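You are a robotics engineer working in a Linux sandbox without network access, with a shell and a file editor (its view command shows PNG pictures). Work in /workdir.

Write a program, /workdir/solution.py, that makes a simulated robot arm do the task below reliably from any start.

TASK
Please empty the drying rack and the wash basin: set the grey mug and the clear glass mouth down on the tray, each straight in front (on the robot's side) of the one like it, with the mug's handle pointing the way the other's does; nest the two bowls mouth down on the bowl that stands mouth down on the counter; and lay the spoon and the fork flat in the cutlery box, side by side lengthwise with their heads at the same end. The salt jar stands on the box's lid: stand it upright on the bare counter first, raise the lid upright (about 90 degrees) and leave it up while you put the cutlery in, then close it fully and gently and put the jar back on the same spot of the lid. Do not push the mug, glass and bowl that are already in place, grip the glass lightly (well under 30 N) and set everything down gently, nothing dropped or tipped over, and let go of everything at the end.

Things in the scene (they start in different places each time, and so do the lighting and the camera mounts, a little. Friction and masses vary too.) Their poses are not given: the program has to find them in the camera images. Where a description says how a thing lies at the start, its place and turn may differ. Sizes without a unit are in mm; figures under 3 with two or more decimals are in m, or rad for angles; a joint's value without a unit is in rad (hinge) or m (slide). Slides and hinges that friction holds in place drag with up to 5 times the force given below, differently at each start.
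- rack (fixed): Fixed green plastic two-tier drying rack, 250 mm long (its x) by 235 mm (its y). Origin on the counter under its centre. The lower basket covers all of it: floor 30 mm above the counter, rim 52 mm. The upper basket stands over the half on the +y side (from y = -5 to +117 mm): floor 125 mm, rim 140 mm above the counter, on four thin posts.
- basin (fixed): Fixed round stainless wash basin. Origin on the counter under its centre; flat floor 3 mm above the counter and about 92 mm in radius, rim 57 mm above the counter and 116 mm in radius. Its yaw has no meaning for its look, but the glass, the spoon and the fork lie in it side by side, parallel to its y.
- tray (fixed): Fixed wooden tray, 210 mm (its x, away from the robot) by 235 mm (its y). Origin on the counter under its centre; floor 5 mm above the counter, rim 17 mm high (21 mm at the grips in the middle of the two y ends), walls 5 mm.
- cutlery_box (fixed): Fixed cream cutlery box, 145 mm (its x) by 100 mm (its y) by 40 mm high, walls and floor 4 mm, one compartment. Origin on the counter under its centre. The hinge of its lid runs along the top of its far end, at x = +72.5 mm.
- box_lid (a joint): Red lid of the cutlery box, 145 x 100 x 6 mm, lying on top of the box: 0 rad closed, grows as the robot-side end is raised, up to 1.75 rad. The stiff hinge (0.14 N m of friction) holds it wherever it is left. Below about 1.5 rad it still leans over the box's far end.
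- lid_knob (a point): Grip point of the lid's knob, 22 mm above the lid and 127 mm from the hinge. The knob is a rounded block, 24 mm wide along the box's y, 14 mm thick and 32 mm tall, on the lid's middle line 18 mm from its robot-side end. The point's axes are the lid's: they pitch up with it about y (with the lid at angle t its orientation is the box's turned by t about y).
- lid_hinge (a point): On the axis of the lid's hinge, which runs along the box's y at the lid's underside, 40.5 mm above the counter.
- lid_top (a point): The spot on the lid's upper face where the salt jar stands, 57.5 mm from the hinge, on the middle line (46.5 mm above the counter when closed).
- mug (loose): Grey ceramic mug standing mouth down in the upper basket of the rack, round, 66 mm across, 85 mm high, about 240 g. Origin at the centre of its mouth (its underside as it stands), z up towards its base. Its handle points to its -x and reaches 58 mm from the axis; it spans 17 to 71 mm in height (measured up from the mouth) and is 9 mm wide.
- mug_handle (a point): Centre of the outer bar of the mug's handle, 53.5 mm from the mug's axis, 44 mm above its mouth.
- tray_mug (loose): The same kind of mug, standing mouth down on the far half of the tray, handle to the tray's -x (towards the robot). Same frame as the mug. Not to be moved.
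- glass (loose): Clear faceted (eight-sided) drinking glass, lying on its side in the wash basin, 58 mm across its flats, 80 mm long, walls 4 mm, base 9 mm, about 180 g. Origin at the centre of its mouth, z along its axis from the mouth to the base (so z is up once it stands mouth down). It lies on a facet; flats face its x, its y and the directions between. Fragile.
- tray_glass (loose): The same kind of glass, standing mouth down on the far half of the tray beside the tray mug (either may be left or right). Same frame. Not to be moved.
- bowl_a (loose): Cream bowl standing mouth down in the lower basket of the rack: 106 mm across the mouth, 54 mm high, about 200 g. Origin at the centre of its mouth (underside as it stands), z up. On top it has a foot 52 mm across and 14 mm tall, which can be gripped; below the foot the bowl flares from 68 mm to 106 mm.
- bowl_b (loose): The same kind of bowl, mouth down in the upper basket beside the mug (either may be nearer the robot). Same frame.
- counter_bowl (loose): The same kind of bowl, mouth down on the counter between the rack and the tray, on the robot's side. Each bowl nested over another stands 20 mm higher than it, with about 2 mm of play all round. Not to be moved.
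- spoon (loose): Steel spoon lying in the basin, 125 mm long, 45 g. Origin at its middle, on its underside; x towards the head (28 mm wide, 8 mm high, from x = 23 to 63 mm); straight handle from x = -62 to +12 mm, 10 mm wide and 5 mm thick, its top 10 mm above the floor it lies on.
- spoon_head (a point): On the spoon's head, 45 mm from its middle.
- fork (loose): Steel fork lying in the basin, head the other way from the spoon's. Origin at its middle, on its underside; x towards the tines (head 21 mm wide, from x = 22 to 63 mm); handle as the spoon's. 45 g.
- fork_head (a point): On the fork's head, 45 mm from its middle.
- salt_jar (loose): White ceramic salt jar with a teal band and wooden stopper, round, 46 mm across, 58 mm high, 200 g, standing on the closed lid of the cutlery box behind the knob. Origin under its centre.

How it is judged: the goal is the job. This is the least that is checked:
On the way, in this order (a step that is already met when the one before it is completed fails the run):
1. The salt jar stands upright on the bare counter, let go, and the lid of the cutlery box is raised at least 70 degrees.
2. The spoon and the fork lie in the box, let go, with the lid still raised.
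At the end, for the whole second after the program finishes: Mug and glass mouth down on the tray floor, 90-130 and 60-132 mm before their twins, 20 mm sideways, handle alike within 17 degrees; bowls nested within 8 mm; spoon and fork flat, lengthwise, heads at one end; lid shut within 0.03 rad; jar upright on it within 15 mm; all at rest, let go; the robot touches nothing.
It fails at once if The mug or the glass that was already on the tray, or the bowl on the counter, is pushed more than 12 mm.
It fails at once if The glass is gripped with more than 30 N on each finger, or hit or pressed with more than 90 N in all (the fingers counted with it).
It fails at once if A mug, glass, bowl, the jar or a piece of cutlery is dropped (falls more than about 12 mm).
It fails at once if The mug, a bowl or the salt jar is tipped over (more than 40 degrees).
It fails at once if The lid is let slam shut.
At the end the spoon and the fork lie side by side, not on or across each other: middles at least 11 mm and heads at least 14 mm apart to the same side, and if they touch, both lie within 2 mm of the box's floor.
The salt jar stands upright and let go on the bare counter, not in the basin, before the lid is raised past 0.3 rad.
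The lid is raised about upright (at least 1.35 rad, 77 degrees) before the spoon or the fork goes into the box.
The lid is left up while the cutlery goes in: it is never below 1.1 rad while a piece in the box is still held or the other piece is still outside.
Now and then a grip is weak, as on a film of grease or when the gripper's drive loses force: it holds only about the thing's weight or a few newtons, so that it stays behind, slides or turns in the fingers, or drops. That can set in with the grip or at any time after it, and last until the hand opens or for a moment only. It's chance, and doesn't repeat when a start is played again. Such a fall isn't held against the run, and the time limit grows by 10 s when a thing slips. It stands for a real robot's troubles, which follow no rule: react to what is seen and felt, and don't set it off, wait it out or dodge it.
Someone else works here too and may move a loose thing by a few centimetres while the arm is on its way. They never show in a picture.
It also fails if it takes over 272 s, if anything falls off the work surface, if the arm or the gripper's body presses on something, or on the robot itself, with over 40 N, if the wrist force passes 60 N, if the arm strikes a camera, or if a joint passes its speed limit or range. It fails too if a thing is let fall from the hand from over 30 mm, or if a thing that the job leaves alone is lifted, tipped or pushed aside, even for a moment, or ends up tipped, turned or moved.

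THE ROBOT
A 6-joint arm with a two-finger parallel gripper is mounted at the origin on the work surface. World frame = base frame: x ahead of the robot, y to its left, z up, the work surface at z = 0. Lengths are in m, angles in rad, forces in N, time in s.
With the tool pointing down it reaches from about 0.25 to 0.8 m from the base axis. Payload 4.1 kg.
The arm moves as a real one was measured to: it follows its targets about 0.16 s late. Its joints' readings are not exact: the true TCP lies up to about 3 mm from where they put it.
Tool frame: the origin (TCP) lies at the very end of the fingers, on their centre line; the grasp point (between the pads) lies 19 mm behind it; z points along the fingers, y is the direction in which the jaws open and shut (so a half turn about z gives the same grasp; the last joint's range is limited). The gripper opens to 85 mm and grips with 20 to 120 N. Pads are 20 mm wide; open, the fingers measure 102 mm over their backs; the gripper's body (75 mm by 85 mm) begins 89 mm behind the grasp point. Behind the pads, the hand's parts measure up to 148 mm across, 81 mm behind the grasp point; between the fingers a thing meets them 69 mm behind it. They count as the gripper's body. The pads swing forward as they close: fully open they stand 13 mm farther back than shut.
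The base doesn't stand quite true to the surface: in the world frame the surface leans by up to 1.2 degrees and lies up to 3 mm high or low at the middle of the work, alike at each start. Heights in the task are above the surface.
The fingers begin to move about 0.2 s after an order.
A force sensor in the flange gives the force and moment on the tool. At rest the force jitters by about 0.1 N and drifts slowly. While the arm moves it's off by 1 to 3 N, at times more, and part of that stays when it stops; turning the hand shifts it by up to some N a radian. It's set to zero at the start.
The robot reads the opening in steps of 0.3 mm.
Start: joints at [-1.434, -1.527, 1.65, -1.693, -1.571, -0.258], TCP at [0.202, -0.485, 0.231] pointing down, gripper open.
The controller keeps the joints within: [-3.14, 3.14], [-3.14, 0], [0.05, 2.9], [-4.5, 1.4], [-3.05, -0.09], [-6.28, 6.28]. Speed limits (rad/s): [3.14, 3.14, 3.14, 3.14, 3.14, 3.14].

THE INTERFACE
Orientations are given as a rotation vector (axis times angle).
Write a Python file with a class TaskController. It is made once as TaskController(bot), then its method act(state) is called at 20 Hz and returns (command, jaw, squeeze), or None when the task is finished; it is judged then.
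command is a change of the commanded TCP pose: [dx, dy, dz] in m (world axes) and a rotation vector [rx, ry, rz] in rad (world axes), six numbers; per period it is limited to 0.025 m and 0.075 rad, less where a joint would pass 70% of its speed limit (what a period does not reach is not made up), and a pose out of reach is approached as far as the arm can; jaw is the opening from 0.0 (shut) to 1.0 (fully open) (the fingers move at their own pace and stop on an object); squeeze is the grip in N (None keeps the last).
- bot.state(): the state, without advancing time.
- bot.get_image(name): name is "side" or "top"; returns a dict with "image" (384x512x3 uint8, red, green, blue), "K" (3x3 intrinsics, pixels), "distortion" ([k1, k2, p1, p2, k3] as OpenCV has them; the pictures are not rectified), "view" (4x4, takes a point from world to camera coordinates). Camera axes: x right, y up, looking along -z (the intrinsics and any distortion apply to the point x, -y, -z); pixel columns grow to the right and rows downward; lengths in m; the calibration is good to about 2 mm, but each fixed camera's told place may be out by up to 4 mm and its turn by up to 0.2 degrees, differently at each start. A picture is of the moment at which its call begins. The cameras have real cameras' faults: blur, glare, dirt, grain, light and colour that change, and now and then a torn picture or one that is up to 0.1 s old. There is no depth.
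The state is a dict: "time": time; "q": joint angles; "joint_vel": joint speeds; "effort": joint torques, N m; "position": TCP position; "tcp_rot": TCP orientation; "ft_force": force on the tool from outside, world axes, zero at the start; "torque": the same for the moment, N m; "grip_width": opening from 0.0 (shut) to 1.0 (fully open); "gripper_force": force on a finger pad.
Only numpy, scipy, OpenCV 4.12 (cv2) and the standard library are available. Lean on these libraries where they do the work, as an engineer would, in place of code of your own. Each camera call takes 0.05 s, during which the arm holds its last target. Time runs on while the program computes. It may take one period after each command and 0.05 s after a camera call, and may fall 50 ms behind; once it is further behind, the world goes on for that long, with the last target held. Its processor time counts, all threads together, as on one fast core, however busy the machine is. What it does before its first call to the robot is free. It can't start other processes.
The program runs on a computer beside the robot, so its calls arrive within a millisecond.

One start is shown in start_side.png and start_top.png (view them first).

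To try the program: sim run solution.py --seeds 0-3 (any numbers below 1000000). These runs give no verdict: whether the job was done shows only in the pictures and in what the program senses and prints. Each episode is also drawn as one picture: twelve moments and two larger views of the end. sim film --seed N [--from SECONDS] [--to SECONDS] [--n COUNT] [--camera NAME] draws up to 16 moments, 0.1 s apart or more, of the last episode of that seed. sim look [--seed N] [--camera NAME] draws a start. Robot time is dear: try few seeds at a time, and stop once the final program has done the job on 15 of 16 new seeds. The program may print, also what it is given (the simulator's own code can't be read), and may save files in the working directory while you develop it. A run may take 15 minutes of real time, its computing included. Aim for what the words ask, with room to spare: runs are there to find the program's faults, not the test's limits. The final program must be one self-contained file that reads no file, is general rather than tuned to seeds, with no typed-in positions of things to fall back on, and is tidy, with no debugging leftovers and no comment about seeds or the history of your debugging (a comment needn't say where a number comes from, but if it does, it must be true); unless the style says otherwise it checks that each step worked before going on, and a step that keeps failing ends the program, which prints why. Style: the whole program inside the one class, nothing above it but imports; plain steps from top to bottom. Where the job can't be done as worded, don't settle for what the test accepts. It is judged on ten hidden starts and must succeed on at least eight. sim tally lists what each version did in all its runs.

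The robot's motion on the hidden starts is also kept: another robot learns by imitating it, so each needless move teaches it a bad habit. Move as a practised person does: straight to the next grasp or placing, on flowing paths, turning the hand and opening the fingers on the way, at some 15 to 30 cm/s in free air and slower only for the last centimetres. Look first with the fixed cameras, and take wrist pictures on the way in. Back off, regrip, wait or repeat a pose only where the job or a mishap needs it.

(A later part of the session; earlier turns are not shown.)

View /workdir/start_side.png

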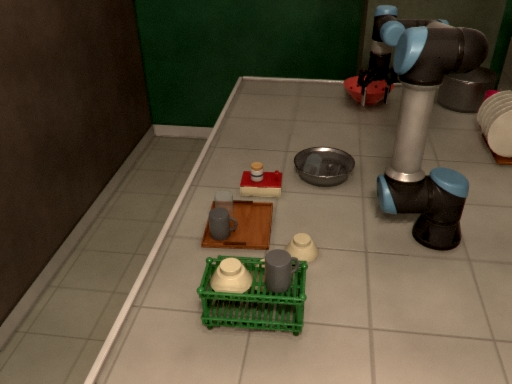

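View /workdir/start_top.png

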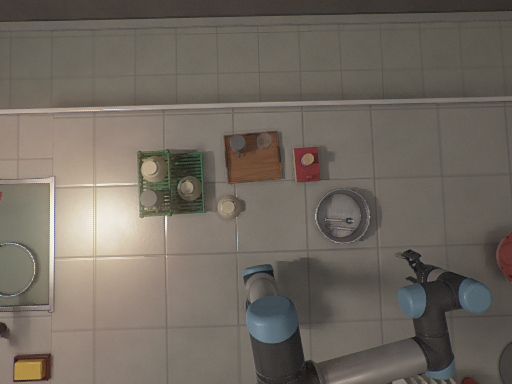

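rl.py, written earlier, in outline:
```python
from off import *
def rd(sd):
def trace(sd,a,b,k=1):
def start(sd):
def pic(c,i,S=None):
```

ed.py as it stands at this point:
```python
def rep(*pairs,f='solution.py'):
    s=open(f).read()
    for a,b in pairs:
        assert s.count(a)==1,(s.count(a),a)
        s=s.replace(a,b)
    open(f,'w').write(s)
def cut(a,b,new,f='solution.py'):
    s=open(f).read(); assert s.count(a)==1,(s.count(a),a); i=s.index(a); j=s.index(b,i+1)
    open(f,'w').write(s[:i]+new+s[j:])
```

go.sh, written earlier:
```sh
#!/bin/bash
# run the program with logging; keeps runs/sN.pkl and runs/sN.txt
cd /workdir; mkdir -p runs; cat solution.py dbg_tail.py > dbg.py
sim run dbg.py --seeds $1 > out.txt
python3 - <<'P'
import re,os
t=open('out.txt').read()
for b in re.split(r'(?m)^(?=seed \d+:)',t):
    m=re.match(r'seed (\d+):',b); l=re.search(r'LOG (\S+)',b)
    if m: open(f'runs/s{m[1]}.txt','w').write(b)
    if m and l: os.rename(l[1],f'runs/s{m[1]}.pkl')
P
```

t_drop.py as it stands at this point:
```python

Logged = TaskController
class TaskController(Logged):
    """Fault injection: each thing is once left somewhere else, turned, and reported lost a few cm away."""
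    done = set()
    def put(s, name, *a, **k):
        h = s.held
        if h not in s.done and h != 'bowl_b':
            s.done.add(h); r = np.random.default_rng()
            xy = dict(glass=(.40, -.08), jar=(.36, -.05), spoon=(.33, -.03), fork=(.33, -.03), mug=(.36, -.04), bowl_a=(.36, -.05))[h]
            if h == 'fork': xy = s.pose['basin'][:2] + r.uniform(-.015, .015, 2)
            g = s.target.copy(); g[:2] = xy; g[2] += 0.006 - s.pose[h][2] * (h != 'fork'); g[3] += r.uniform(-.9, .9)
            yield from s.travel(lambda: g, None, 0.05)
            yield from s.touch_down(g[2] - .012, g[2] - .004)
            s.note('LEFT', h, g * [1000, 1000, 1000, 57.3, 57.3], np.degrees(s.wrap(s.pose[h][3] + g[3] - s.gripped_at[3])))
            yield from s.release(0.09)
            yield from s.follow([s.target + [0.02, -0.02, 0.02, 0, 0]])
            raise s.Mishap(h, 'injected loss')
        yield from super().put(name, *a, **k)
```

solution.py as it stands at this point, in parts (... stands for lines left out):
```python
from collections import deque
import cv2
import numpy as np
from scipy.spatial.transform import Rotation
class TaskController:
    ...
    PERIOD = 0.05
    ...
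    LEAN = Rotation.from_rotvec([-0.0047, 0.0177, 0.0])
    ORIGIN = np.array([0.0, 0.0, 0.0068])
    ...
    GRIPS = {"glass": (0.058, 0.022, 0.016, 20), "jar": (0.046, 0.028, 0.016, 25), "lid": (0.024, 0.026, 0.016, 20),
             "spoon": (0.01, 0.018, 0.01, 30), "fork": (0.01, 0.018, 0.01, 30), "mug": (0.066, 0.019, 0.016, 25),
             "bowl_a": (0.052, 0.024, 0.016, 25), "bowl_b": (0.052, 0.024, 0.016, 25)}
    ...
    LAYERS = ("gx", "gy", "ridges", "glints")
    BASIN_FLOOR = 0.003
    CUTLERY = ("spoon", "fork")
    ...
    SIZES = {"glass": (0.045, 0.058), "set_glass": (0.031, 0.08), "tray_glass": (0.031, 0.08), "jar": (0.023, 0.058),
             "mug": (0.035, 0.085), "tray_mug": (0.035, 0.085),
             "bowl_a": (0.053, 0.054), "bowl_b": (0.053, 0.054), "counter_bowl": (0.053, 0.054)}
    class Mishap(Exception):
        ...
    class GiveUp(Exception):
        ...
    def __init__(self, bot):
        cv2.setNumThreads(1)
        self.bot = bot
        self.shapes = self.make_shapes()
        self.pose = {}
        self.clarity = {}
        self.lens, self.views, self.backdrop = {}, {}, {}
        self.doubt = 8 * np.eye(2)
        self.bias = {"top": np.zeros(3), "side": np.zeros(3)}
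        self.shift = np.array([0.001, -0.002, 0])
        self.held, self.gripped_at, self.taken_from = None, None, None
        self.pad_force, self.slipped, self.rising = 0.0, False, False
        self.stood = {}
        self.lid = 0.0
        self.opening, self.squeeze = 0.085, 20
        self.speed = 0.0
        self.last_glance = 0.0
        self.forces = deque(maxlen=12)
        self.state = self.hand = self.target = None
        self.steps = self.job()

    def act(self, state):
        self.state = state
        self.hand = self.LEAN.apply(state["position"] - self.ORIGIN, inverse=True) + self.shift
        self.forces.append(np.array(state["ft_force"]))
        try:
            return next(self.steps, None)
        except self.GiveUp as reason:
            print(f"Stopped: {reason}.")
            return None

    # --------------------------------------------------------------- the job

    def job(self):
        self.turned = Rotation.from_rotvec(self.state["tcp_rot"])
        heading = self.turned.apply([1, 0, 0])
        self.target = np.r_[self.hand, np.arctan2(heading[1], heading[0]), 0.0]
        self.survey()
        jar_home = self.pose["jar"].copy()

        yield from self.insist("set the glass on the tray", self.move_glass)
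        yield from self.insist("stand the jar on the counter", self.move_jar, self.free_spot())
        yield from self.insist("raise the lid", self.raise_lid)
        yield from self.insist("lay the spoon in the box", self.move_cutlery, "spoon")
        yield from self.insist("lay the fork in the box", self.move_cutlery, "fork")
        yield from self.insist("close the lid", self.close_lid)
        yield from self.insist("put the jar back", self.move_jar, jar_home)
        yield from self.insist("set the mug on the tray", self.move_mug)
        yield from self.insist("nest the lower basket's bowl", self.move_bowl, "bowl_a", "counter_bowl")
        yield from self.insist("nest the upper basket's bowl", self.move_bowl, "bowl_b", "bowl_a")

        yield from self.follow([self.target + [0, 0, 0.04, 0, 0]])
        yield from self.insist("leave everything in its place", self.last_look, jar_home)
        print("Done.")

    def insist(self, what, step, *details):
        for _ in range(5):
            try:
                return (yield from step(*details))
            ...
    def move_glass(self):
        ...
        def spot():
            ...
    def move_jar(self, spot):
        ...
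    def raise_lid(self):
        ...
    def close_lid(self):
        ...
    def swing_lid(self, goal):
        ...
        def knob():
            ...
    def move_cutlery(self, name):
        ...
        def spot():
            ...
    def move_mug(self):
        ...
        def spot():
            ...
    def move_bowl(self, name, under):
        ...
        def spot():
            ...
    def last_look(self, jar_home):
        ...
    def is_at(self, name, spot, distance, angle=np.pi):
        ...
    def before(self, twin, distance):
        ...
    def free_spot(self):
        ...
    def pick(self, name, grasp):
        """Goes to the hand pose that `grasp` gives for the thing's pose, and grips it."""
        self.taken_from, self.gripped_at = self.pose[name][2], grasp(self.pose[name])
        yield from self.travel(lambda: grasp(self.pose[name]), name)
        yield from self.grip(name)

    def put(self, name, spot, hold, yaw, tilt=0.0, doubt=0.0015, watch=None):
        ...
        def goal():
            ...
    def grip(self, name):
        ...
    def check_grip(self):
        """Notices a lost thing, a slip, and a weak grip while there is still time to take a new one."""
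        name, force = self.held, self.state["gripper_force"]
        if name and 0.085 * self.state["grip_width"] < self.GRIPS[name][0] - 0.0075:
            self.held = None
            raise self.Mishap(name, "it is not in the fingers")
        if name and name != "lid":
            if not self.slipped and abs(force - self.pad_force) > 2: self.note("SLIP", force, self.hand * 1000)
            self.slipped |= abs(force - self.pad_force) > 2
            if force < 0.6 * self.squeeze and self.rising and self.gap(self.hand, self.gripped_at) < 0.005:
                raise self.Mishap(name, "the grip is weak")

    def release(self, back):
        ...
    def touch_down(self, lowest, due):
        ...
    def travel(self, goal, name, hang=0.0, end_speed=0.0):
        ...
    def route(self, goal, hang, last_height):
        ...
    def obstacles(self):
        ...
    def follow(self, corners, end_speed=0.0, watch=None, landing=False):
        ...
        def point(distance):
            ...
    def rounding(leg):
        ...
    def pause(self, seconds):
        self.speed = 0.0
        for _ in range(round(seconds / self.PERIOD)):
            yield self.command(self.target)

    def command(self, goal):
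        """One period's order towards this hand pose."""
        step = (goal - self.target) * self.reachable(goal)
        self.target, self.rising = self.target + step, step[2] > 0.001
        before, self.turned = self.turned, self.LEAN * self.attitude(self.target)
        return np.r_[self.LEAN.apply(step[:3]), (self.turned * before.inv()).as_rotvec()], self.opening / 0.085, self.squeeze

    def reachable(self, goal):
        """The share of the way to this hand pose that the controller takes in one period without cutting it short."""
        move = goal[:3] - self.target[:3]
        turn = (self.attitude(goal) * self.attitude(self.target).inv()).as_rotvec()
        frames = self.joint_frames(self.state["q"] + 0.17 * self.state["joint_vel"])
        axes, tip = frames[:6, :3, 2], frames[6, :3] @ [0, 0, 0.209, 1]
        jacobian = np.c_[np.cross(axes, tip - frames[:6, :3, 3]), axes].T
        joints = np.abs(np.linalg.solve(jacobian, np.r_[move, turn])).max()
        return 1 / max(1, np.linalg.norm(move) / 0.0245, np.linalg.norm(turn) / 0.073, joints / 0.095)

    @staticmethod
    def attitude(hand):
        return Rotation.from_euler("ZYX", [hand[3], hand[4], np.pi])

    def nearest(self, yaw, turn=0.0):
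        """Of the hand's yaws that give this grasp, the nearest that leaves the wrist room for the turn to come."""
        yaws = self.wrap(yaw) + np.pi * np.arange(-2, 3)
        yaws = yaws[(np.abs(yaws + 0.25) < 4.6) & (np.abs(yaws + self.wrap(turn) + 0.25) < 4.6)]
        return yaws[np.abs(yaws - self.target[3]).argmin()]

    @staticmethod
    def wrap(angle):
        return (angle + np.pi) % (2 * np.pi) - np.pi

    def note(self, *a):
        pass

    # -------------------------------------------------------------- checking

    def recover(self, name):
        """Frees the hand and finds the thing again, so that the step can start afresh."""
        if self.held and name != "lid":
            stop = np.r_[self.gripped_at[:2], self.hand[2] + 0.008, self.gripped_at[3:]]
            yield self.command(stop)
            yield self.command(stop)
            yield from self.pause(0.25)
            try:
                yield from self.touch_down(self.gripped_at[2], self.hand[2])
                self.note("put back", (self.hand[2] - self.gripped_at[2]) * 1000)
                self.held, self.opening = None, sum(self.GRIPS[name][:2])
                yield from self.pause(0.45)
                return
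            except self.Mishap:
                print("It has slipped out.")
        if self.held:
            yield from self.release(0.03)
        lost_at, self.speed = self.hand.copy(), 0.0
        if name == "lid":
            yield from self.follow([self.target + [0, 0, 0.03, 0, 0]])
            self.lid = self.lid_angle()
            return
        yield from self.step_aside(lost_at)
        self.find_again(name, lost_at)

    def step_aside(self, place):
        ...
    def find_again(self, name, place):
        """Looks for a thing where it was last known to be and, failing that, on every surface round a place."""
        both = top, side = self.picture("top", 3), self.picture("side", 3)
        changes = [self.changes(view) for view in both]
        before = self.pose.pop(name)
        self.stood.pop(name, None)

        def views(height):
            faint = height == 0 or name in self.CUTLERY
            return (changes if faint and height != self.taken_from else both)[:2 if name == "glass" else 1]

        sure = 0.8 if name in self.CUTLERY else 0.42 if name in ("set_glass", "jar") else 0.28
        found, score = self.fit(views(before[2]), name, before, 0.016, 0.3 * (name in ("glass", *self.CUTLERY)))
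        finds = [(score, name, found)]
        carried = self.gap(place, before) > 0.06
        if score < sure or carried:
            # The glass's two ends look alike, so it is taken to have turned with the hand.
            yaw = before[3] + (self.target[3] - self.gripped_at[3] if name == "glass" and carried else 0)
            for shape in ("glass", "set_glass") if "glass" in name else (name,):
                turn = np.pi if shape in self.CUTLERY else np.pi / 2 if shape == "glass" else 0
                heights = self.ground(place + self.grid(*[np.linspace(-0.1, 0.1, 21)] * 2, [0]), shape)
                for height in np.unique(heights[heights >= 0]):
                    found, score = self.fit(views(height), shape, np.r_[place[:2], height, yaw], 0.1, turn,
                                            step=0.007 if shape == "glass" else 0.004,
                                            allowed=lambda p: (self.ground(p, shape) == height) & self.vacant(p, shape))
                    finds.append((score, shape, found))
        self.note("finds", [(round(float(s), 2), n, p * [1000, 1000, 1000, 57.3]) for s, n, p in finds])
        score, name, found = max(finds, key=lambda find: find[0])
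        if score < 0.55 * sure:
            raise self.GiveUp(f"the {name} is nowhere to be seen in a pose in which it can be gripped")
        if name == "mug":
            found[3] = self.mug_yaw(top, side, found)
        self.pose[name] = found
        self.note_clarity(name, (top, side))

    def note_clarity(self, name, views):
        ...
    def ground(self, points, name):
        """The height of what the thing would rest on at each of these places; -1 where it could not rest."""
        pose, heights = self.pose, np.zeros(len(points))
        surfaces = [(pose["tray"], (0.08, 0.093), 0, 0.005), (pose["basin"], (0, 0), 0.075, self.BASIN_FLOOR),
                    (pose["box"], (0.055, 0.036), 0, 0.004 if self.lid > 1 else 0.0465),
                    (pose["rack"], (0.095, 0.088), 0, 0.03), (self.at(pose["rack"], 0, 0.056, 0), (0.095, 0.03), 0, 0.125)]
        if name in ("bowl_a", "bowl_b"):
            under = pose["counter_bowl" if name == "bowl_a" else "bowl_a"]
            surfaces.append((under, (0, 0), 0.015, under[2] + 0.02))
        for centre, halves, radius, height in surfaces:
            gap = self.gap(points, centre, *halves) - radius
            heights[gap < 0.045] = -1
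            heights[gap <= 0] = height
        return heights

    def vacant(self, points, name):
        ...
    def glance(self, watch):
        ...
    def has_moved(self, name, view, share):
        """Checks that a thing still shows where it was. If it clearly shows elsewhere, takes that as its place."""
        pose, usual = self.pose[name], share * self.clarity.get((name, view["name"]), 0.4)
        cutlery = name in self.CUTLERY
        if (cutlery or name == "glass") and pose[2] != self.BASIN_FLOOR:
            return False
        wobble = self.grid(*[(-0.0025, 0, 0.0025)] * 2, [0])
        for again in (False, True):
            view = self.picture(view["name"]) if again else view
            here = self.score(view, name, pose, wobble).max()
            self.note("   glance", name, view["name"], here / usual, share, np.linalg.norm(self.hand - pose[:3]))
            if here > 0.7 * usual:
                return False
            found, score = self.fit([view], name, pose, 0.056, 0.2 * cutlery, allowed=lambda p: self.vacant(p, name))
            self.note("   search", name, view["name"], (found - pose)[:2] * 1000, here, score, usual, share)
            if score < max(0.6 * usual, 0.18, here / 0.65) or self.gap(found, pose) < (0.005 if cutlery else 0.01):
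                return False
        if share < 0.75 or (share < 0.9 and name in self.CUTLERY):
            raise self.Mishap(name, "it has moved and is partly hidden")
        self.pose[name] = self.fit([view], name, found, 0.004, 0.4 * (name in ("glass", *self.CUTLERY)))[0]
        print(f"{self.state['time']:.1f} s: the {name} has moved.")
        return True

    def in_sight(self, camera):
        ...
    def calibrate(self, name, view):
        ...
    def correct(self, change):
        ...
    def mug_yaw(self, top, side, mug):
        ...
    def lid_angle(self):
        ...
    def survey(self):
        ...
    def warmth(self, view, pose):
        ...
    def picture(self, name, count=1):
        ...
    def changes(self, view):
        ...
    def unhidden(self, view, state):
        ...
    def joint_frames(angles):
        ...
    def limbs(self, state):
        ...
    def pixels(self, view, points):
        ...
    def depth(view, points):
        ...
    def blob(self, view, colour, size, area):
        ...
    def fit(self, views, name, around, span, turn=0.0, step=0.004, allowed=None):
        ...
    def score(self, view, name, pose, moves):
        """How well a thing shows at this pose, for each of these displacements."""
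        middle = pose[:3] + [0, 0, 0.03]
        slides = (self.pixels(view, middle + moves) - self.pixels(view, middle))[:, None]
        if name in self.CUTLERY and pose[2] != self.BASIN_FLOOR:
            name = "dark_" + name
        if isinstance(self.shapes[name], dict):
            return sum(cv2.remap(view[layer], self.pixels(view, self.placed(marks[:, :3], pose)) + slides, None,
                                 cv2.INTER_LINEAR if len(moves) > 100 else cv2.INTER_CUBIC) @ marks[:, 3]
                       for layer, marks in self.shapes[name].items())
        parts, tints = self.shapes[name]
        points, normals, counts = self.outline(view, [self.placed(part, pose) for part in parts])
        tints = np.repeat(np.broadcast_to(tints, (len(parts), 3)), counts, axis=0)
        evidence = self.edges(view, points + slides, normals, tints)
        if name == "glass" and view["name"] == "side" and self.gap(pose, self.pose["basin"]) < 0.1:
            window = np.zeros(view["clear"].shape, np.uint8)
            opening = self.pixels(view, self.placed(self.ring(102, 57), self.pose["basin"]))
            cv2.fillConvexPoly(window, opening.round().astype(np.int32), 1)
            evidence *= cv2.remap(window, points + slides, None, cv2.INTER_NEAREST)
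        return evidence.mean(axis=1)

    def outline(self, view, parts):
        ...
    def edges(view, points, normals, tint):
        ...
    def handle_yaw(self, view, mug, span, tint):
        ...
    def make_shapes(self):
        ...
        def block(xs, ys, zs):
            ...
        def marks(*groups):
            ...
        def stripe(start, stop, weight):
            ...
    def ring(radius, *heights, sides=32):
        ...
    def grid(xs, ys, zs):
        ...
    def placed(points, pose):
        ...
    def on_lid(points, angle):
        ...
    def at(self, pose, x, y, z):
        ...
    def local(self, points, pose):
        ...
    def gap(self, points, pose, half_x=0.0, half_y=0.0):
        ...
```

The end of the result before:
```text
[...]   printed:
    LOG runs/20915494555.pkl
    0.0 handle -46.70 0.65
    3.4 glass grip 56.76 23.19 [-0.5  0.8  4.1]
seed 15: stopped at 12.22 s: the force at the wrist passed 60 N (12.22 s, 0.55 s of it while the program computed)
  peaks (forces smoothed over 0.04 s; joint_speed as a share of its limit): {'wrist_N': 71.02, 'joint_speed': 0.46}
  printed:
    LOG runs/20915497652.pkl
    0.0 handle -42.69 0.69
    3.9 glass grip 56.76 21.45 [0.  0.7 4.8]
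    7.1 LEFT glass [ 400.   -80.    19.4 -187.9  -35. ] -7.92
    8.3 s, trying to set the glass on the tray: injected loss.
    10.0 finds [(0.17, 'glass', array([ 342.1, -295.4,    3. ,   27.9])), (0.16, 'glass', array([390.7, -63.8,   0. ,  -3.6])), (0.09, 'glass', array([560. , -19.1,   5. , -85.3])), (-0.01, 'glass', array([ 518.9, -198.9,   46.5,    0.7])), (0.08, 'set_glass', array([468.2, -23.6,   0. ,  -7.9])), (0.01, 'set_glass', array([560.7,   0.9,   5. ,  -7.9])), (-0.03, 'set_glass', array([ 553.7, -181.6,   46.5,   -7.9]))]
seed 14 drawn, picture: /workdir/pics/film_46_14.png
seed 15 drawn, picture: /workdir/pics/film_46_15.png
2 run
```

```bash
cd /workdir; python3 -c "
from rl import *
np.set_printoptions(precision=3)
def clr(q):
  F=solution.TaskController.joint_frames(q); return [np.hypot(*F[j,:2,3]) for j in(3,4,5)]+[F[j,2,3] for j in (3,4,5)]
s=rd(14)[1][-1];print(s['q'],np.array(clr(s['q'])),s['target'])
for sd in range(2,16):
  S=rd(sd)[1]; s=max(S,key=lambda s:s['q'][2]); print(sd,'%.1f'%s['time'],s['q'],np.array(clr(s['q'])))
show(15,10,10.4,[.4,-.08,0,0],None,35,4)
"; sim film --seed 14 --from 5.3 --to 5.9 --n 2
```

View /workdir/pics/h.png

View /workdir/pics/film_46_14.png

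```text
[-0.878 -1.784  2.836 -3.062 -1.159 -0.715] [0.105 0.17  0.237 0.238 0.238 0.281] [ 0.4   -0.08   0.019 -0.071 -0.611]
2 9.7 [-0.412 -1.28   2.541 -3.451 -0.806 -0.763] [0.241 0.276 0.349 0.197 0.197 0.255]
3 8.9 [-0.867 -1.41   2.435 -2.719 -0.634 -1.412] [0.271 0.303 0.394 0.247 0.247 0.259]
4 10.3 [-0.611 -1.335  2.502 -3.174 -0.705 -1.015] [0.253 0.286 0.369 0.216 0.216 0.258]
5 10.2 [-0.687 -1.394  2.543 -3.07  -0.676 -1.125] [0.235 0.271 0.355 0.224 0.224 0.258]
6 10.3 [-0.846 -1.35   2.382 -2.753 -0.637  1.765] [0.294 0.323 0.415 0.241 0.241 0.256]
7 10.7 [-0.892 -1.337  2.345 -2.667 -0.631  1.687] [0.308 0.335 0.429 0.245 0.245 0.254]
8 10.1 [-0.751 -1.488  2.621 -2.977 -0.657  1.919] [0.201 0.242 0.326 0.232 0.232 0.259]
9 11.4 [-0.597 -1.281  2.452 -3.193 -0.711 -0.995] [0.274 0.305 0.388 0.209 0.209 0.253]
10 10.8 [-0.839 -1.455  2.552 -2.826 -0.638 -1.366] [0.228 0.265 0.353 0.236 0.236 0.252]
11 9.1 [-0.961 -1.417  2.453 -2.598 -0.629 -1.573] [0.265 0.297 0.389 0.246 0.246 0.245]
12 9.9 [-0.732 -1.293  2.377 -2.951 -0.662 -1.194] [0.3   0.329 0.418 0.225 0.225 0.254]
13 10.0 [-0.561 -1.378  2.57  -3.249 -0.727 -0.946] [0.226 0.263 0.342 0.216 0.216 0.263]
14 5.9 [-0.878 -1.784  2.836 -3.062 -1.159 -0.715] [0.105 0.17  0.237 0.238 0.238 0.281]
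15 2.0 [-0.948 -1.631  2.065 -2.178 -1.889  1.011] [0.33  0.356 0.449 0.423 0.423 0.44 ]
picture: /workdir/pics/part_1_14.png
```

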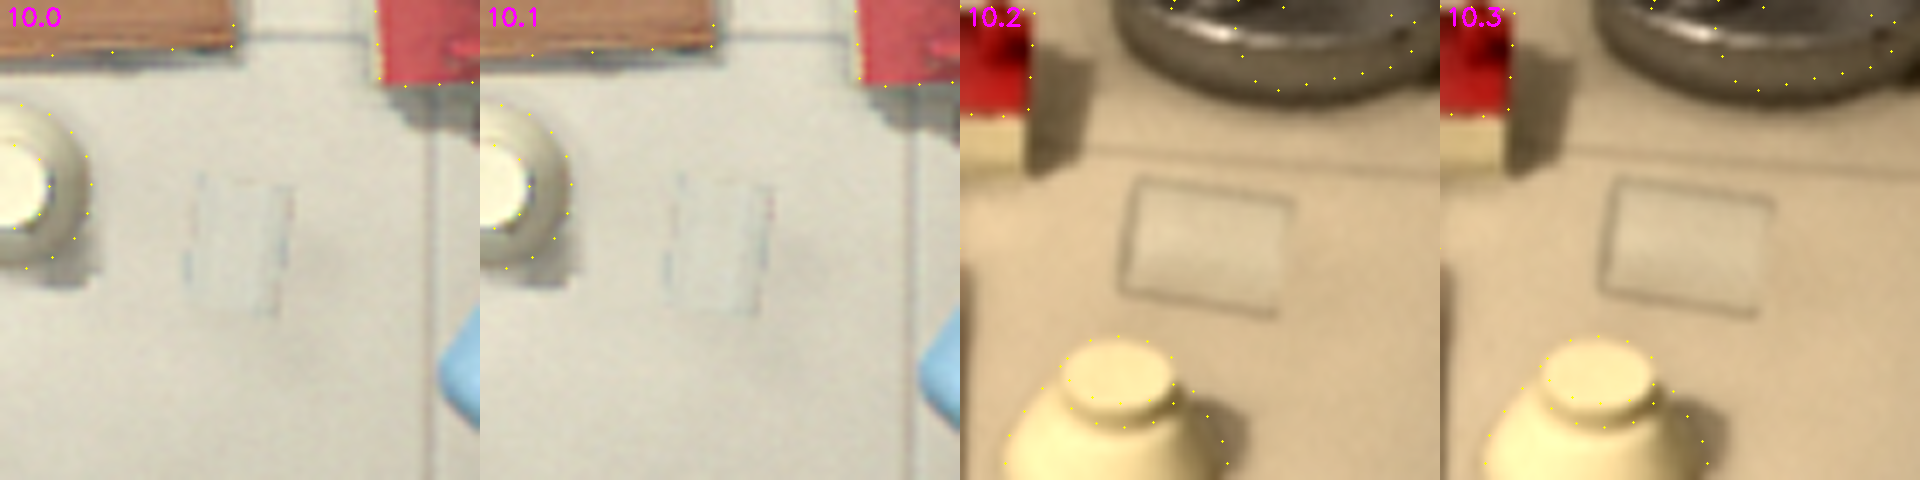

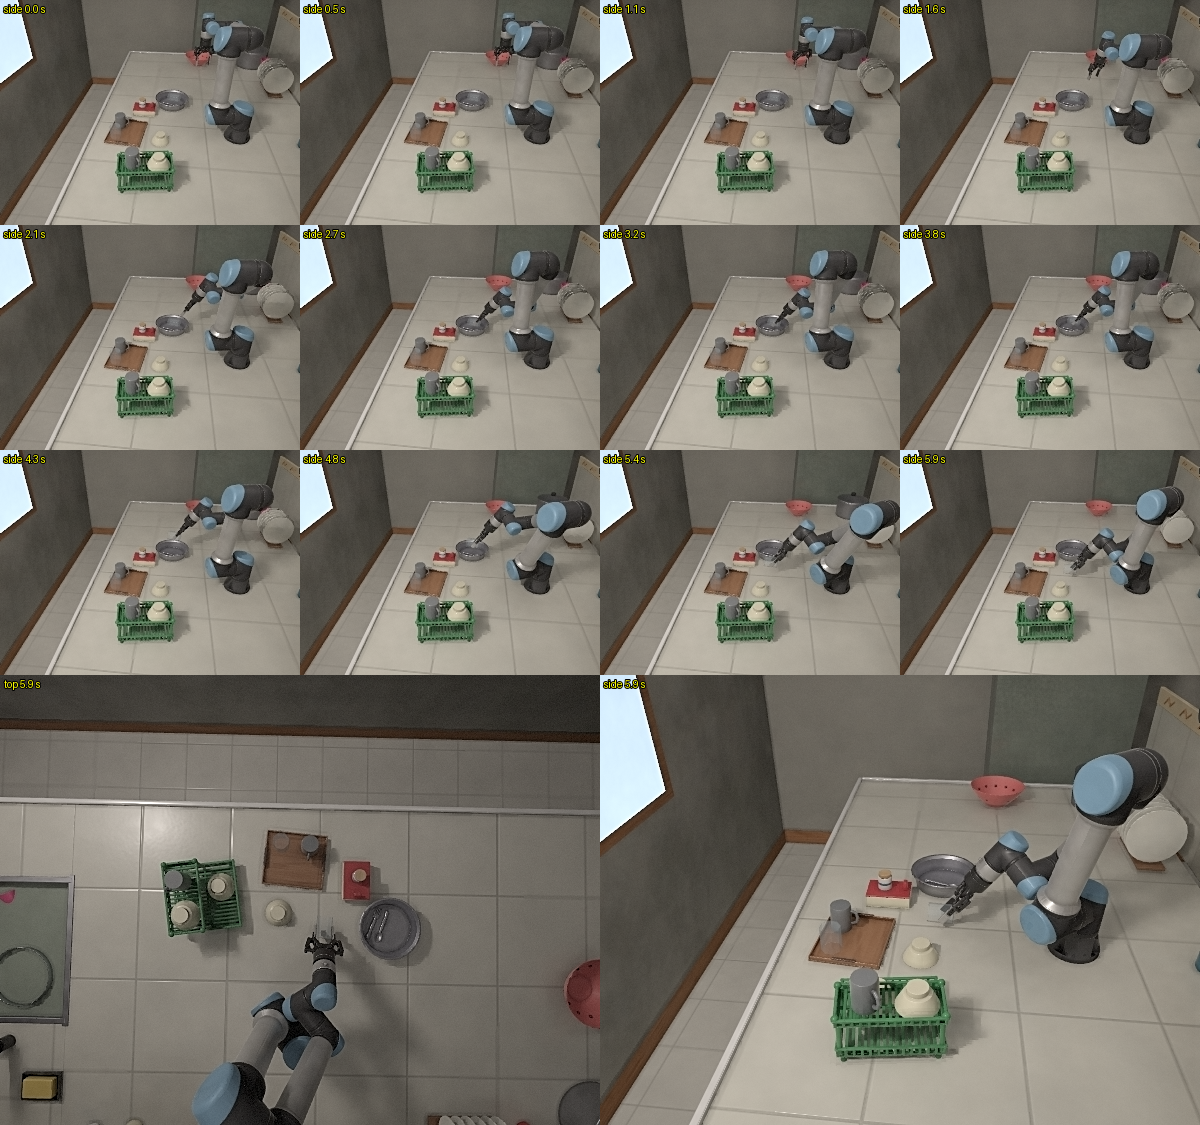

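```bash
cd /workdir; python3 - <<'E'
from ed import *
cut("        lost_at, self.speed =",'        self.note("finds"','''        self.speed = 0.0
        if name == "lid":
            yield from self.follow([self.target + [0, 0, 0.03, 0, 0]])
            self.lid = self.lid_angle()
        else:
            yield from self.step_aside(self.pose[name][:3])
            self.find_again(name)

    def step_aside(self, place):
        """Moves the hand up and to the right of a place, from where the arm does not hide it from the cameras."""
        right = place[1] < -0.1
        high = max(self.target[2] + 0.02, 0.23 if right else 0.26)
        camera = self.views["top"]["matrix"]
        eye = -np.linalg.solve(camera[:, :3], camera[:, 3])
        aside = (place + (eye - place) * high / eye[2])[:2] - [0, 0.16 if right else 0.24]
        aside *= np.clip(np.linalg.norm(aside), 0.35, 0.7) / np.linalg.norm(aside)
        yield from self.follow([np.r_[self.target[:2], high, self.target[3:]], np.r_[aside, high, self.target[3], 0]])
        yield from self.pause(0.2)

    def find_again(self, name):
        """Looks for a thing where it was last known to be and, failing that, on every surface round about."""
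        both = top, side = self.picture("top", 3), self.picture("side", 3)
        changes = [self.changes(view) for view in both]
        last = self.pose.pop(name)
        self.stood.pop(name, None)

        def views(height):
            faint = height == 0 or name in self.CUTLERY
            return (changes if faint and height != self.taken_from else both)[:2 if "glass" in name else 1]

        sure = 0.8 if name in self.CUTLERY else 0.45 if name in ("set_glass", "jar") else 0.3
        found, score = self.fit(views(last[2]), name, last, 0.016, 0.3 * (name in ("glass", *self.CUTLERY)))
        finds = [(score if self.ground(found[None], name)[0] == found[2] else 0, name, found)]
        if finds[0][0] < sure:
            for shape in ("glass", "set_glass") if "glass" in name else (name,):
                # The glass's two ends look alike, so it is taken to have turned the shorter way.
                turn = np.pi if shape in self.CUTLERY else np.pi / 2 if shape == "glass" else 0
                heights = self.ground(last[:3] + self.grid(*[np.linspace(-0.1, 0.1, 21)] * 2, [0]), shape)
                for height in np.unique(heights[heights >= 0]):
                    found, score = self.fit(views(height), shape, np.r_[last[:2], height, last[3]], 0.1, turn,
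                                            step=0.005 if shape == "glass" else 0.004,
                                            allowed=lambda p: (self.ground(p, shape) == height) & self.vacant(p, shape))
                    finds.append((score, shape, found))
''')
rep(('''            self.held = None
            raise self.Mishap(name, "it is not in the fingers")
''','''            self.held = None
            if name != "lid" and self.gap(self.hand, self.gripped_at) > 0.02:
                self.pose[name] += np.r_[(self.hand - self.gripped_at[:3])[:2], 0, self.target[3] - self.gripped_at[3]]
            raise self.Mishap(name, "it is not in the fingers")
'''),
('''        tints = np.repeat(''','''        if "glass" in name and pose[2] == 0:
            # On the pale counter, all that shows of a glass is a thin dark outline.
            return -3 * cv2.remap(view["ridges"], points + slides, None, cv2.INTER_LINEAR).clip(-0.2, 0.2).mean(axis=1)
        tints = np.repeat('''),
("self.taken_from, self.gripped_at = self.pose[name][2], grasp(self.pose[name])","self.taken_from = self.pose[name][2]"),
("self.gap(found, pose) < (0.005 if cutlery else 0.01):",'self.gap(found, pose) < least:'),
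('''        wobble = self.grid(''','''        least = 0.005 if view["name"] == "top" and name not in ("mug", "glass") else 0.01
        wobble = self.grid('''),
('''        try:
            return next(self.steps, None)
''','''        try:
            if state["q"][2] > 2.79:
                raise self.GiveUp("the wrist is about to meet the upper arm")
            return next(self.steps, None)
'''),
("(0, 0), 0.015, under[2] + 0.02)","(0, 0), 0.015, under[2] + 0.02)"))
rep(("            raise s.Mishap","            s.pose[h] += np.r_[(s.hand - s.gripped_at[:3])[:2], 0, s.target[3] - s.gripped_at[3] + .4]\n            raise s.Mishap"),("glass=(.40, -.08)","glass=(.45, -.1)"),("jar=(.36, -.05), spoon=(.33, -.03)","jar=(.36, -.05), spoon=(.36, -.01)"),f='t_drop.py')
E
cat tail0.py t_drop.py > dbg_tail.py; ./go.sh 15-16; grep -v -E "calib|  glance" out.txt; cp tail0.py dbg_tail.py
```

```text
seed 15: ran (136.23 s, 1.13 s of it while the program computed)
  peaks (forces smoothed over 0.04 s; joint_speed as a share of its limit): {'wrist_N': 25.02, 'joint_speed': 0.52}
  printed:
    LOG runs/21030094484.pkl
    0.0 handle -42.69 0.69
    4.0 glass grip 56.76 21.46 [0.7 0.1 4.6]
    7.5 LEFT glass [ 450.  -100.    19.4 -126.   -35. ] 54.04
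    8.7 s, trying to set the glass on the tray: injected loss.
    10.8 finds [(0.0, 'glass', array([475.3, -49.7,   3. ,  89.9])), (0.36, 'glass', array([447.3, -98.5,   0. ,  54.8])), (0.22, 'glass', array([573.3,  28. ,   5. ,   2.5])), (0.11, 'set_glass', array([451.1, -87.7,   0. ,  77. ])), (0.03, 'set_glass', array([597.1,  -1.7,   5. ,  77. ]))]
    14.0 glass grip 56.76 21.54 [0.1 0.4 4.3]
    17.8 set_glass touched 3.24 [-1.8 -0.4 10.8] 22.24
    21.6 jar grip 44.43 25.72 [0.  0.5 4.7]
    24.9 LEFT jar [ 360.   -50.    20.  -102.5    0. ] -12.47
    26.1 s, trying to stand the jar on the counter: injected loss.
    28.0 finds [(0.0, 'jar', array([361.6, -46.9,  46.5,  10.5])), (0.61, 'jar', array([359.6, -49.9,   0. ,  10.5]))]
    31.0 jar grip 44.14 24.38 [-0.8  1.1  8.5]
    31.1 SLIP 10.77 [359.4 -49.8  15. ]
    31.1 s, trying to stand the jar on the counter: the grip is weak.
    33.2 put back 0.72
    34.2 jar grip 44.14 25.28 [-0.5 -0.   5.3]
    36.6 jar touched 0.07 [-2.4  0.8 11.7] 26.81
    40.1 lid grip 22.36 23.27 [-1.  -1.7  2.9]
    42.4 swing 1.65 [ 0.2 -0.3  1.5] -7.89 -6.62 155.50
    43.0 lid 1.56 0.42
    46.1 spoon grip 6.88 31.97 [-0.2  0.6  3.3]
    50.1 LEFT spoon [ 360.  -10.    8. -129.    0.] 51.01
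    51.3 s, trying to lay the spoon in the box: injected loss.
    53.2 finds [(0.0, 'spoon', array([367.5, -18. ,   3. ,  53.2])), (0.99, 'spoon', array([349.2, -14.5,   0. , 235.8]))]
    54.0    search counter_bowl top [6.5 9. ] 0.10 0.31 0.32 1.00
    54.0    search counter_bowl top [6.5 9. ] 0.10 0.31 0.32 1.00
    54.0 s: the counter_bowl has moved.
    56.8 spoon grip 6.88 31.95 [-0.8 -0.   3.7]
    57.1 SLIP 23.81 [349.7 -13.6  11. ]
    61.2 spoon touched 10.55 [-8.9  4.7 27.6] 32.11
    61.9 s, trying to lay the spoon in the box: it has shifted in the fingers.
    63.6 finds [(0.98, 'spoon', array([ 570.9, -193.7,    4. ,  187.9]))]
    66.5 fork grip 6.88 32.09 [-0.3 -0.4  2.1]
    69.5 LEFT fork [ 351.  -341.4   11.  -137.3    0. ] -137.26
    70.7 s, trying to lay the fork in the box: injected loss.
    72.1 finds [(0.78, 'fork', array([ 350.2, -342.7,    3. ,  224.2])), (0.42, 'fork', array([ 464.2, -419.7,    0. ,  293.7])), (0.79, 'fork', array([ 349.5, -342.5,    3. ,  223.5]))]
    74.8 fork grip 6.88 32.02 [-0.4  0.2  3.2]
    78.8 fork touched -0.16 [-0.   1.1  7.6] 32.28
    79.5 lid 1.56 0.43
    81.7 lid grip 22.36 22.84 [-1.1 -1.5  2.1]
    85.5 swing -0.10 [-3.1 -0.   0.7] 7.12 15.32 53.19
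    86.2 lid 0.00 0.83
    88.1 jar grip 43.86 26.18 [-1.   0.7  6.2]
    91.0 jar touched 0.18 [-0.2  0.7  5.5] 26.32
    95.5 mug grip 64.50 29.11 [0.3 0.4 4.4]
    99.6 LEFT mug [ 360.   -40.    44.  -270.3    0. ] -90.32
    100.8 s, trying to set the mug on the tray: injected loss.
    102.6 finds [(0.0, 'mug', array([360.8, -38.5, 125. , -67.4])), (0.3, 'mug', array([357.5, -40.8,   0. , -67.4]))]
    105.4 mug grip 64.50 25.28 [-1.6  1.4 10.9]
    105.5 SLIP 27.70 [357.8 -40.9  38.5]
    110.3 mug touched 0.53 [-1.7 -0.2  6.4] 28.96
    113.7 bowl_a grip 49.59 25.63 [-1.3 -0.5  7.6]
    117.2 LEFT bowl_a [ 360.   -50.    45.  -121.3    0. ] -31.29
    118.4 s, trying to nest the lower basket's bowl: injected loss.
    120.2 finds [(0.0, 'bowl_a', array([359.2, -49.8,  30. ,  -8.4])), (0.33, 'bowl_a', array([357.7, -51.6,   0. ,  -8.4]))]
    123.1 bowl_a grip 49.59 24.05 [-1.7  0.7 10.8]
    123.3 SLIP 26.25 [357.8 -51.6  39.7]
    127.0 bowl_a touched 0.35 [-3.1 -0.3 11. ] 27.15
    130.2 bowl_b grip 49.30 27.15 [-0.3  0.3  4.2]
    133.7 bowl_b touched 0.62 [-2.   0.4  7.9] 27.27
    134.8 review ['mug', 'bowl_a', 'bowl_b', 'counter_bowl'] [-108.2    0.6    0. ] 1.29 [-103.6    2.9    0. ] [15.6  2.2 46.5]
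    Done.
seed 16: ran (134.69 s, 1.29 s of it while the program computed)
  peaks (forces smoothed over 0.04 s; joint_speed as a share of its limit): {'wrist_N': 28.21, 'joint_speed': 0.6}
  printed:
    LOG runs/21030424504.pkl
    0.0 handle -106.86 0.22
    4.0 glass grip 57.04 21.85 [0.3 0.1 3.7]
    8.3 LEFT glass [ 450.  -100.    19.4   -6.6  -35. ] 173.39
    9.5 s, trying to set the glass on the tray: injected loss.
    11.3 finds [(0.0, 'glass', array([ 415.5, -109.1,    3. , -178.7])), (0.27, 'glass', array([ 450. , -104.6,    0. , -186.6])), (0.07, 'glass', array([ 504.7, -201.2,   46.5,  -86.3])), (0.1, 'set_glass', array([ 379.7, -119.4,    0. , -163.7])), (-0.01, 'set_glass', array([ 516. , -181.4,   46.5, -163.7]))]
    14.3 glass grip 56.76 24.96 [-0.8  0.3  3.1]
    19.9 set_glass touched -0.85 [-0.3 -0.2  9.6] 25.18
    23.8 jar grip 44.43 25.60 [-0.4  0.2  4.2]
    27.1 LEFT jar [360.  -50.   20.  -77.1   0. ] 12.87
    28.3 s, trying to stand the jar on the counter: injected loss.
    30.2 finds [(0.0, 'jar', array([362.3, -46.1,  46.5,  35.8])), (0.63, 'jar', array([359.8, -47.6,   0. ,  35.8]))]
    33.2 jar grip 44.14 24.91 [-0.1  0.7  6.7]
    35.8 jar touched 0.17 [-2.   1.2 11.1] 26.75
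    39.2 lid grip 22.65 22.03 [-8.6 18.7 18.7]
    41.5 swing 1.65 [-0.5  2.7  1.2] -4.77 -4.47 155.17
    42.1 lid 1.60 0.73
    45.2 spoon grip 6.88 31.99 [-0.5  0.   2.7]
    49.2 LEFT spoon [ 360.   -10.     8.  -172.4    0. ] -172.44
    50.4 s, trying to lay the spoon in the box: injected loss.
    52.4 finds [(0.0, 'spoon', array([ 362.4,   -9.8,    3. , -168.9])), (1.01, 'spoon', array([377.4, -13.8,   0. ,   7.3]))]
    55.9 spoon grip 7.17 31.85 [-0.7 -0.   3.6]
    56.0 SLIP 3.67 [376.3 -13.8   3. ]
    56.0 s, trying to lay the spoon in the box: the grip is weak.
    58.0 put back 1.30
    59.0 spoon grip 7.17 31.89 [-0.4  0.3  2.6]
    61.2 RIM 31.06 5.17 [12.2 14.  -0.5]
    62.0 RIM 28.83 4.23 [ 4.8 29.3 -4.2]
    64.2 spoon touched 0.37 [-1.5  0.4  3. ] 31.95
    67.6 fork grip 6.88 32.05 [-0.5  0.7  3. ]
    70.8 LEFT fork [ 402.  -394.7   11.  -181.4    0. ] -1.41
    72.0 s, trying to lay the fork in the box: injected loss.
    73.3 finds [(0.78, 'fork', array([ 414.7, -393.5,    3. ,    2.9])), (0.4, 'fork', array([ 510. , -372.2,    0. ,  -78.8])), (0.85, 'fork', array([ 403.2, -394.7,    3. ,   -2.1]))]
    76.1 fork grip 6.88 32.04 [-0.2  0.4  2.1]
    79.9 fork touched -0.05 [-1.1  1.1  7.4] 32.40
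    80.6 lid 1.60 0.73
    82.8 lid grip 22.36 22.66 [0.1 0.5 2.5]
    85.7 swing -0.04 [-1.   0.   0.3] 4.05 11.48 59.78
    86.4 lid 0.02 1.16
    88.3 jar grip 44.14 25.80 [ 0.  -0.3  6.3]
    91.2 jar touched 0.13 [-1.3  0.8  7. ] 26.38
    95.6 mug grip 64.50 29.49 [ 0.9 -0.   3.8]
    99.7 LEFT mug [360.  -40.   44.  -81.8   0. ] 98.21
    100.9 s, trying to set the mug on the tray: injected loss.
    102.7 finds [(0.0, 'mug', array([363.7, -42.3, 125. , 121.1])), (0.3, 'mug', array([362.2, -43.6,   0. , 121.1]))]
    105.7 mug grip 64.50 26.05 [-0.9  0.4  7.9]
    105.9 SLIP 28.27 [362.1 -43.4  39. ]
    109.9 mug touched 0.39 [0.4 0.7 4.5] 28.62
    113.6 bowl_a grip 49.59 26.49 [ 0.7 -0.3  5.1]
    117.1 LEFT bowl_a [ 360.  -50.   45. -123.    0.] -33.03
    118.3 s, trying to nest the lower basket's bowl: injected loss.
    120.1 finds [(0.0, 'bowl_a', array([361.5, -50. ,  30. , -10.1])), (0.34, 'bowl_a', array([359.5, -50.5,   0. , -10.1]))]
    123.1 bowl_a grip 49.59 24.46 [-1.4  1.2  9.9]
    125.8 SLIP 26.61 [421.9  85.   59.5]
    125.9 bowl_a touched 0.38 [-1.7  0.7  9.3] 26.95
    128.9 bowl_b grip 49.59 26.47 [-0.3 -0.4  5.1]
    132.2 bowl_b touched 0.61 [-2.4  0.7 12. ] 27.04
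    133.2 review ['bowl_a', 'bowl_b', 'counter_bowl'] [-103.7    1.6    0. ] 2.72 [-100.3   -2.6    0. ] [21.8  0.5 46.5]
    Done.
seed 15 drawn, picture: /workdir/pics/film_48_15.png
seed 16 drawn, picture: /workdir/pics/film_48_16.png
2 run
```

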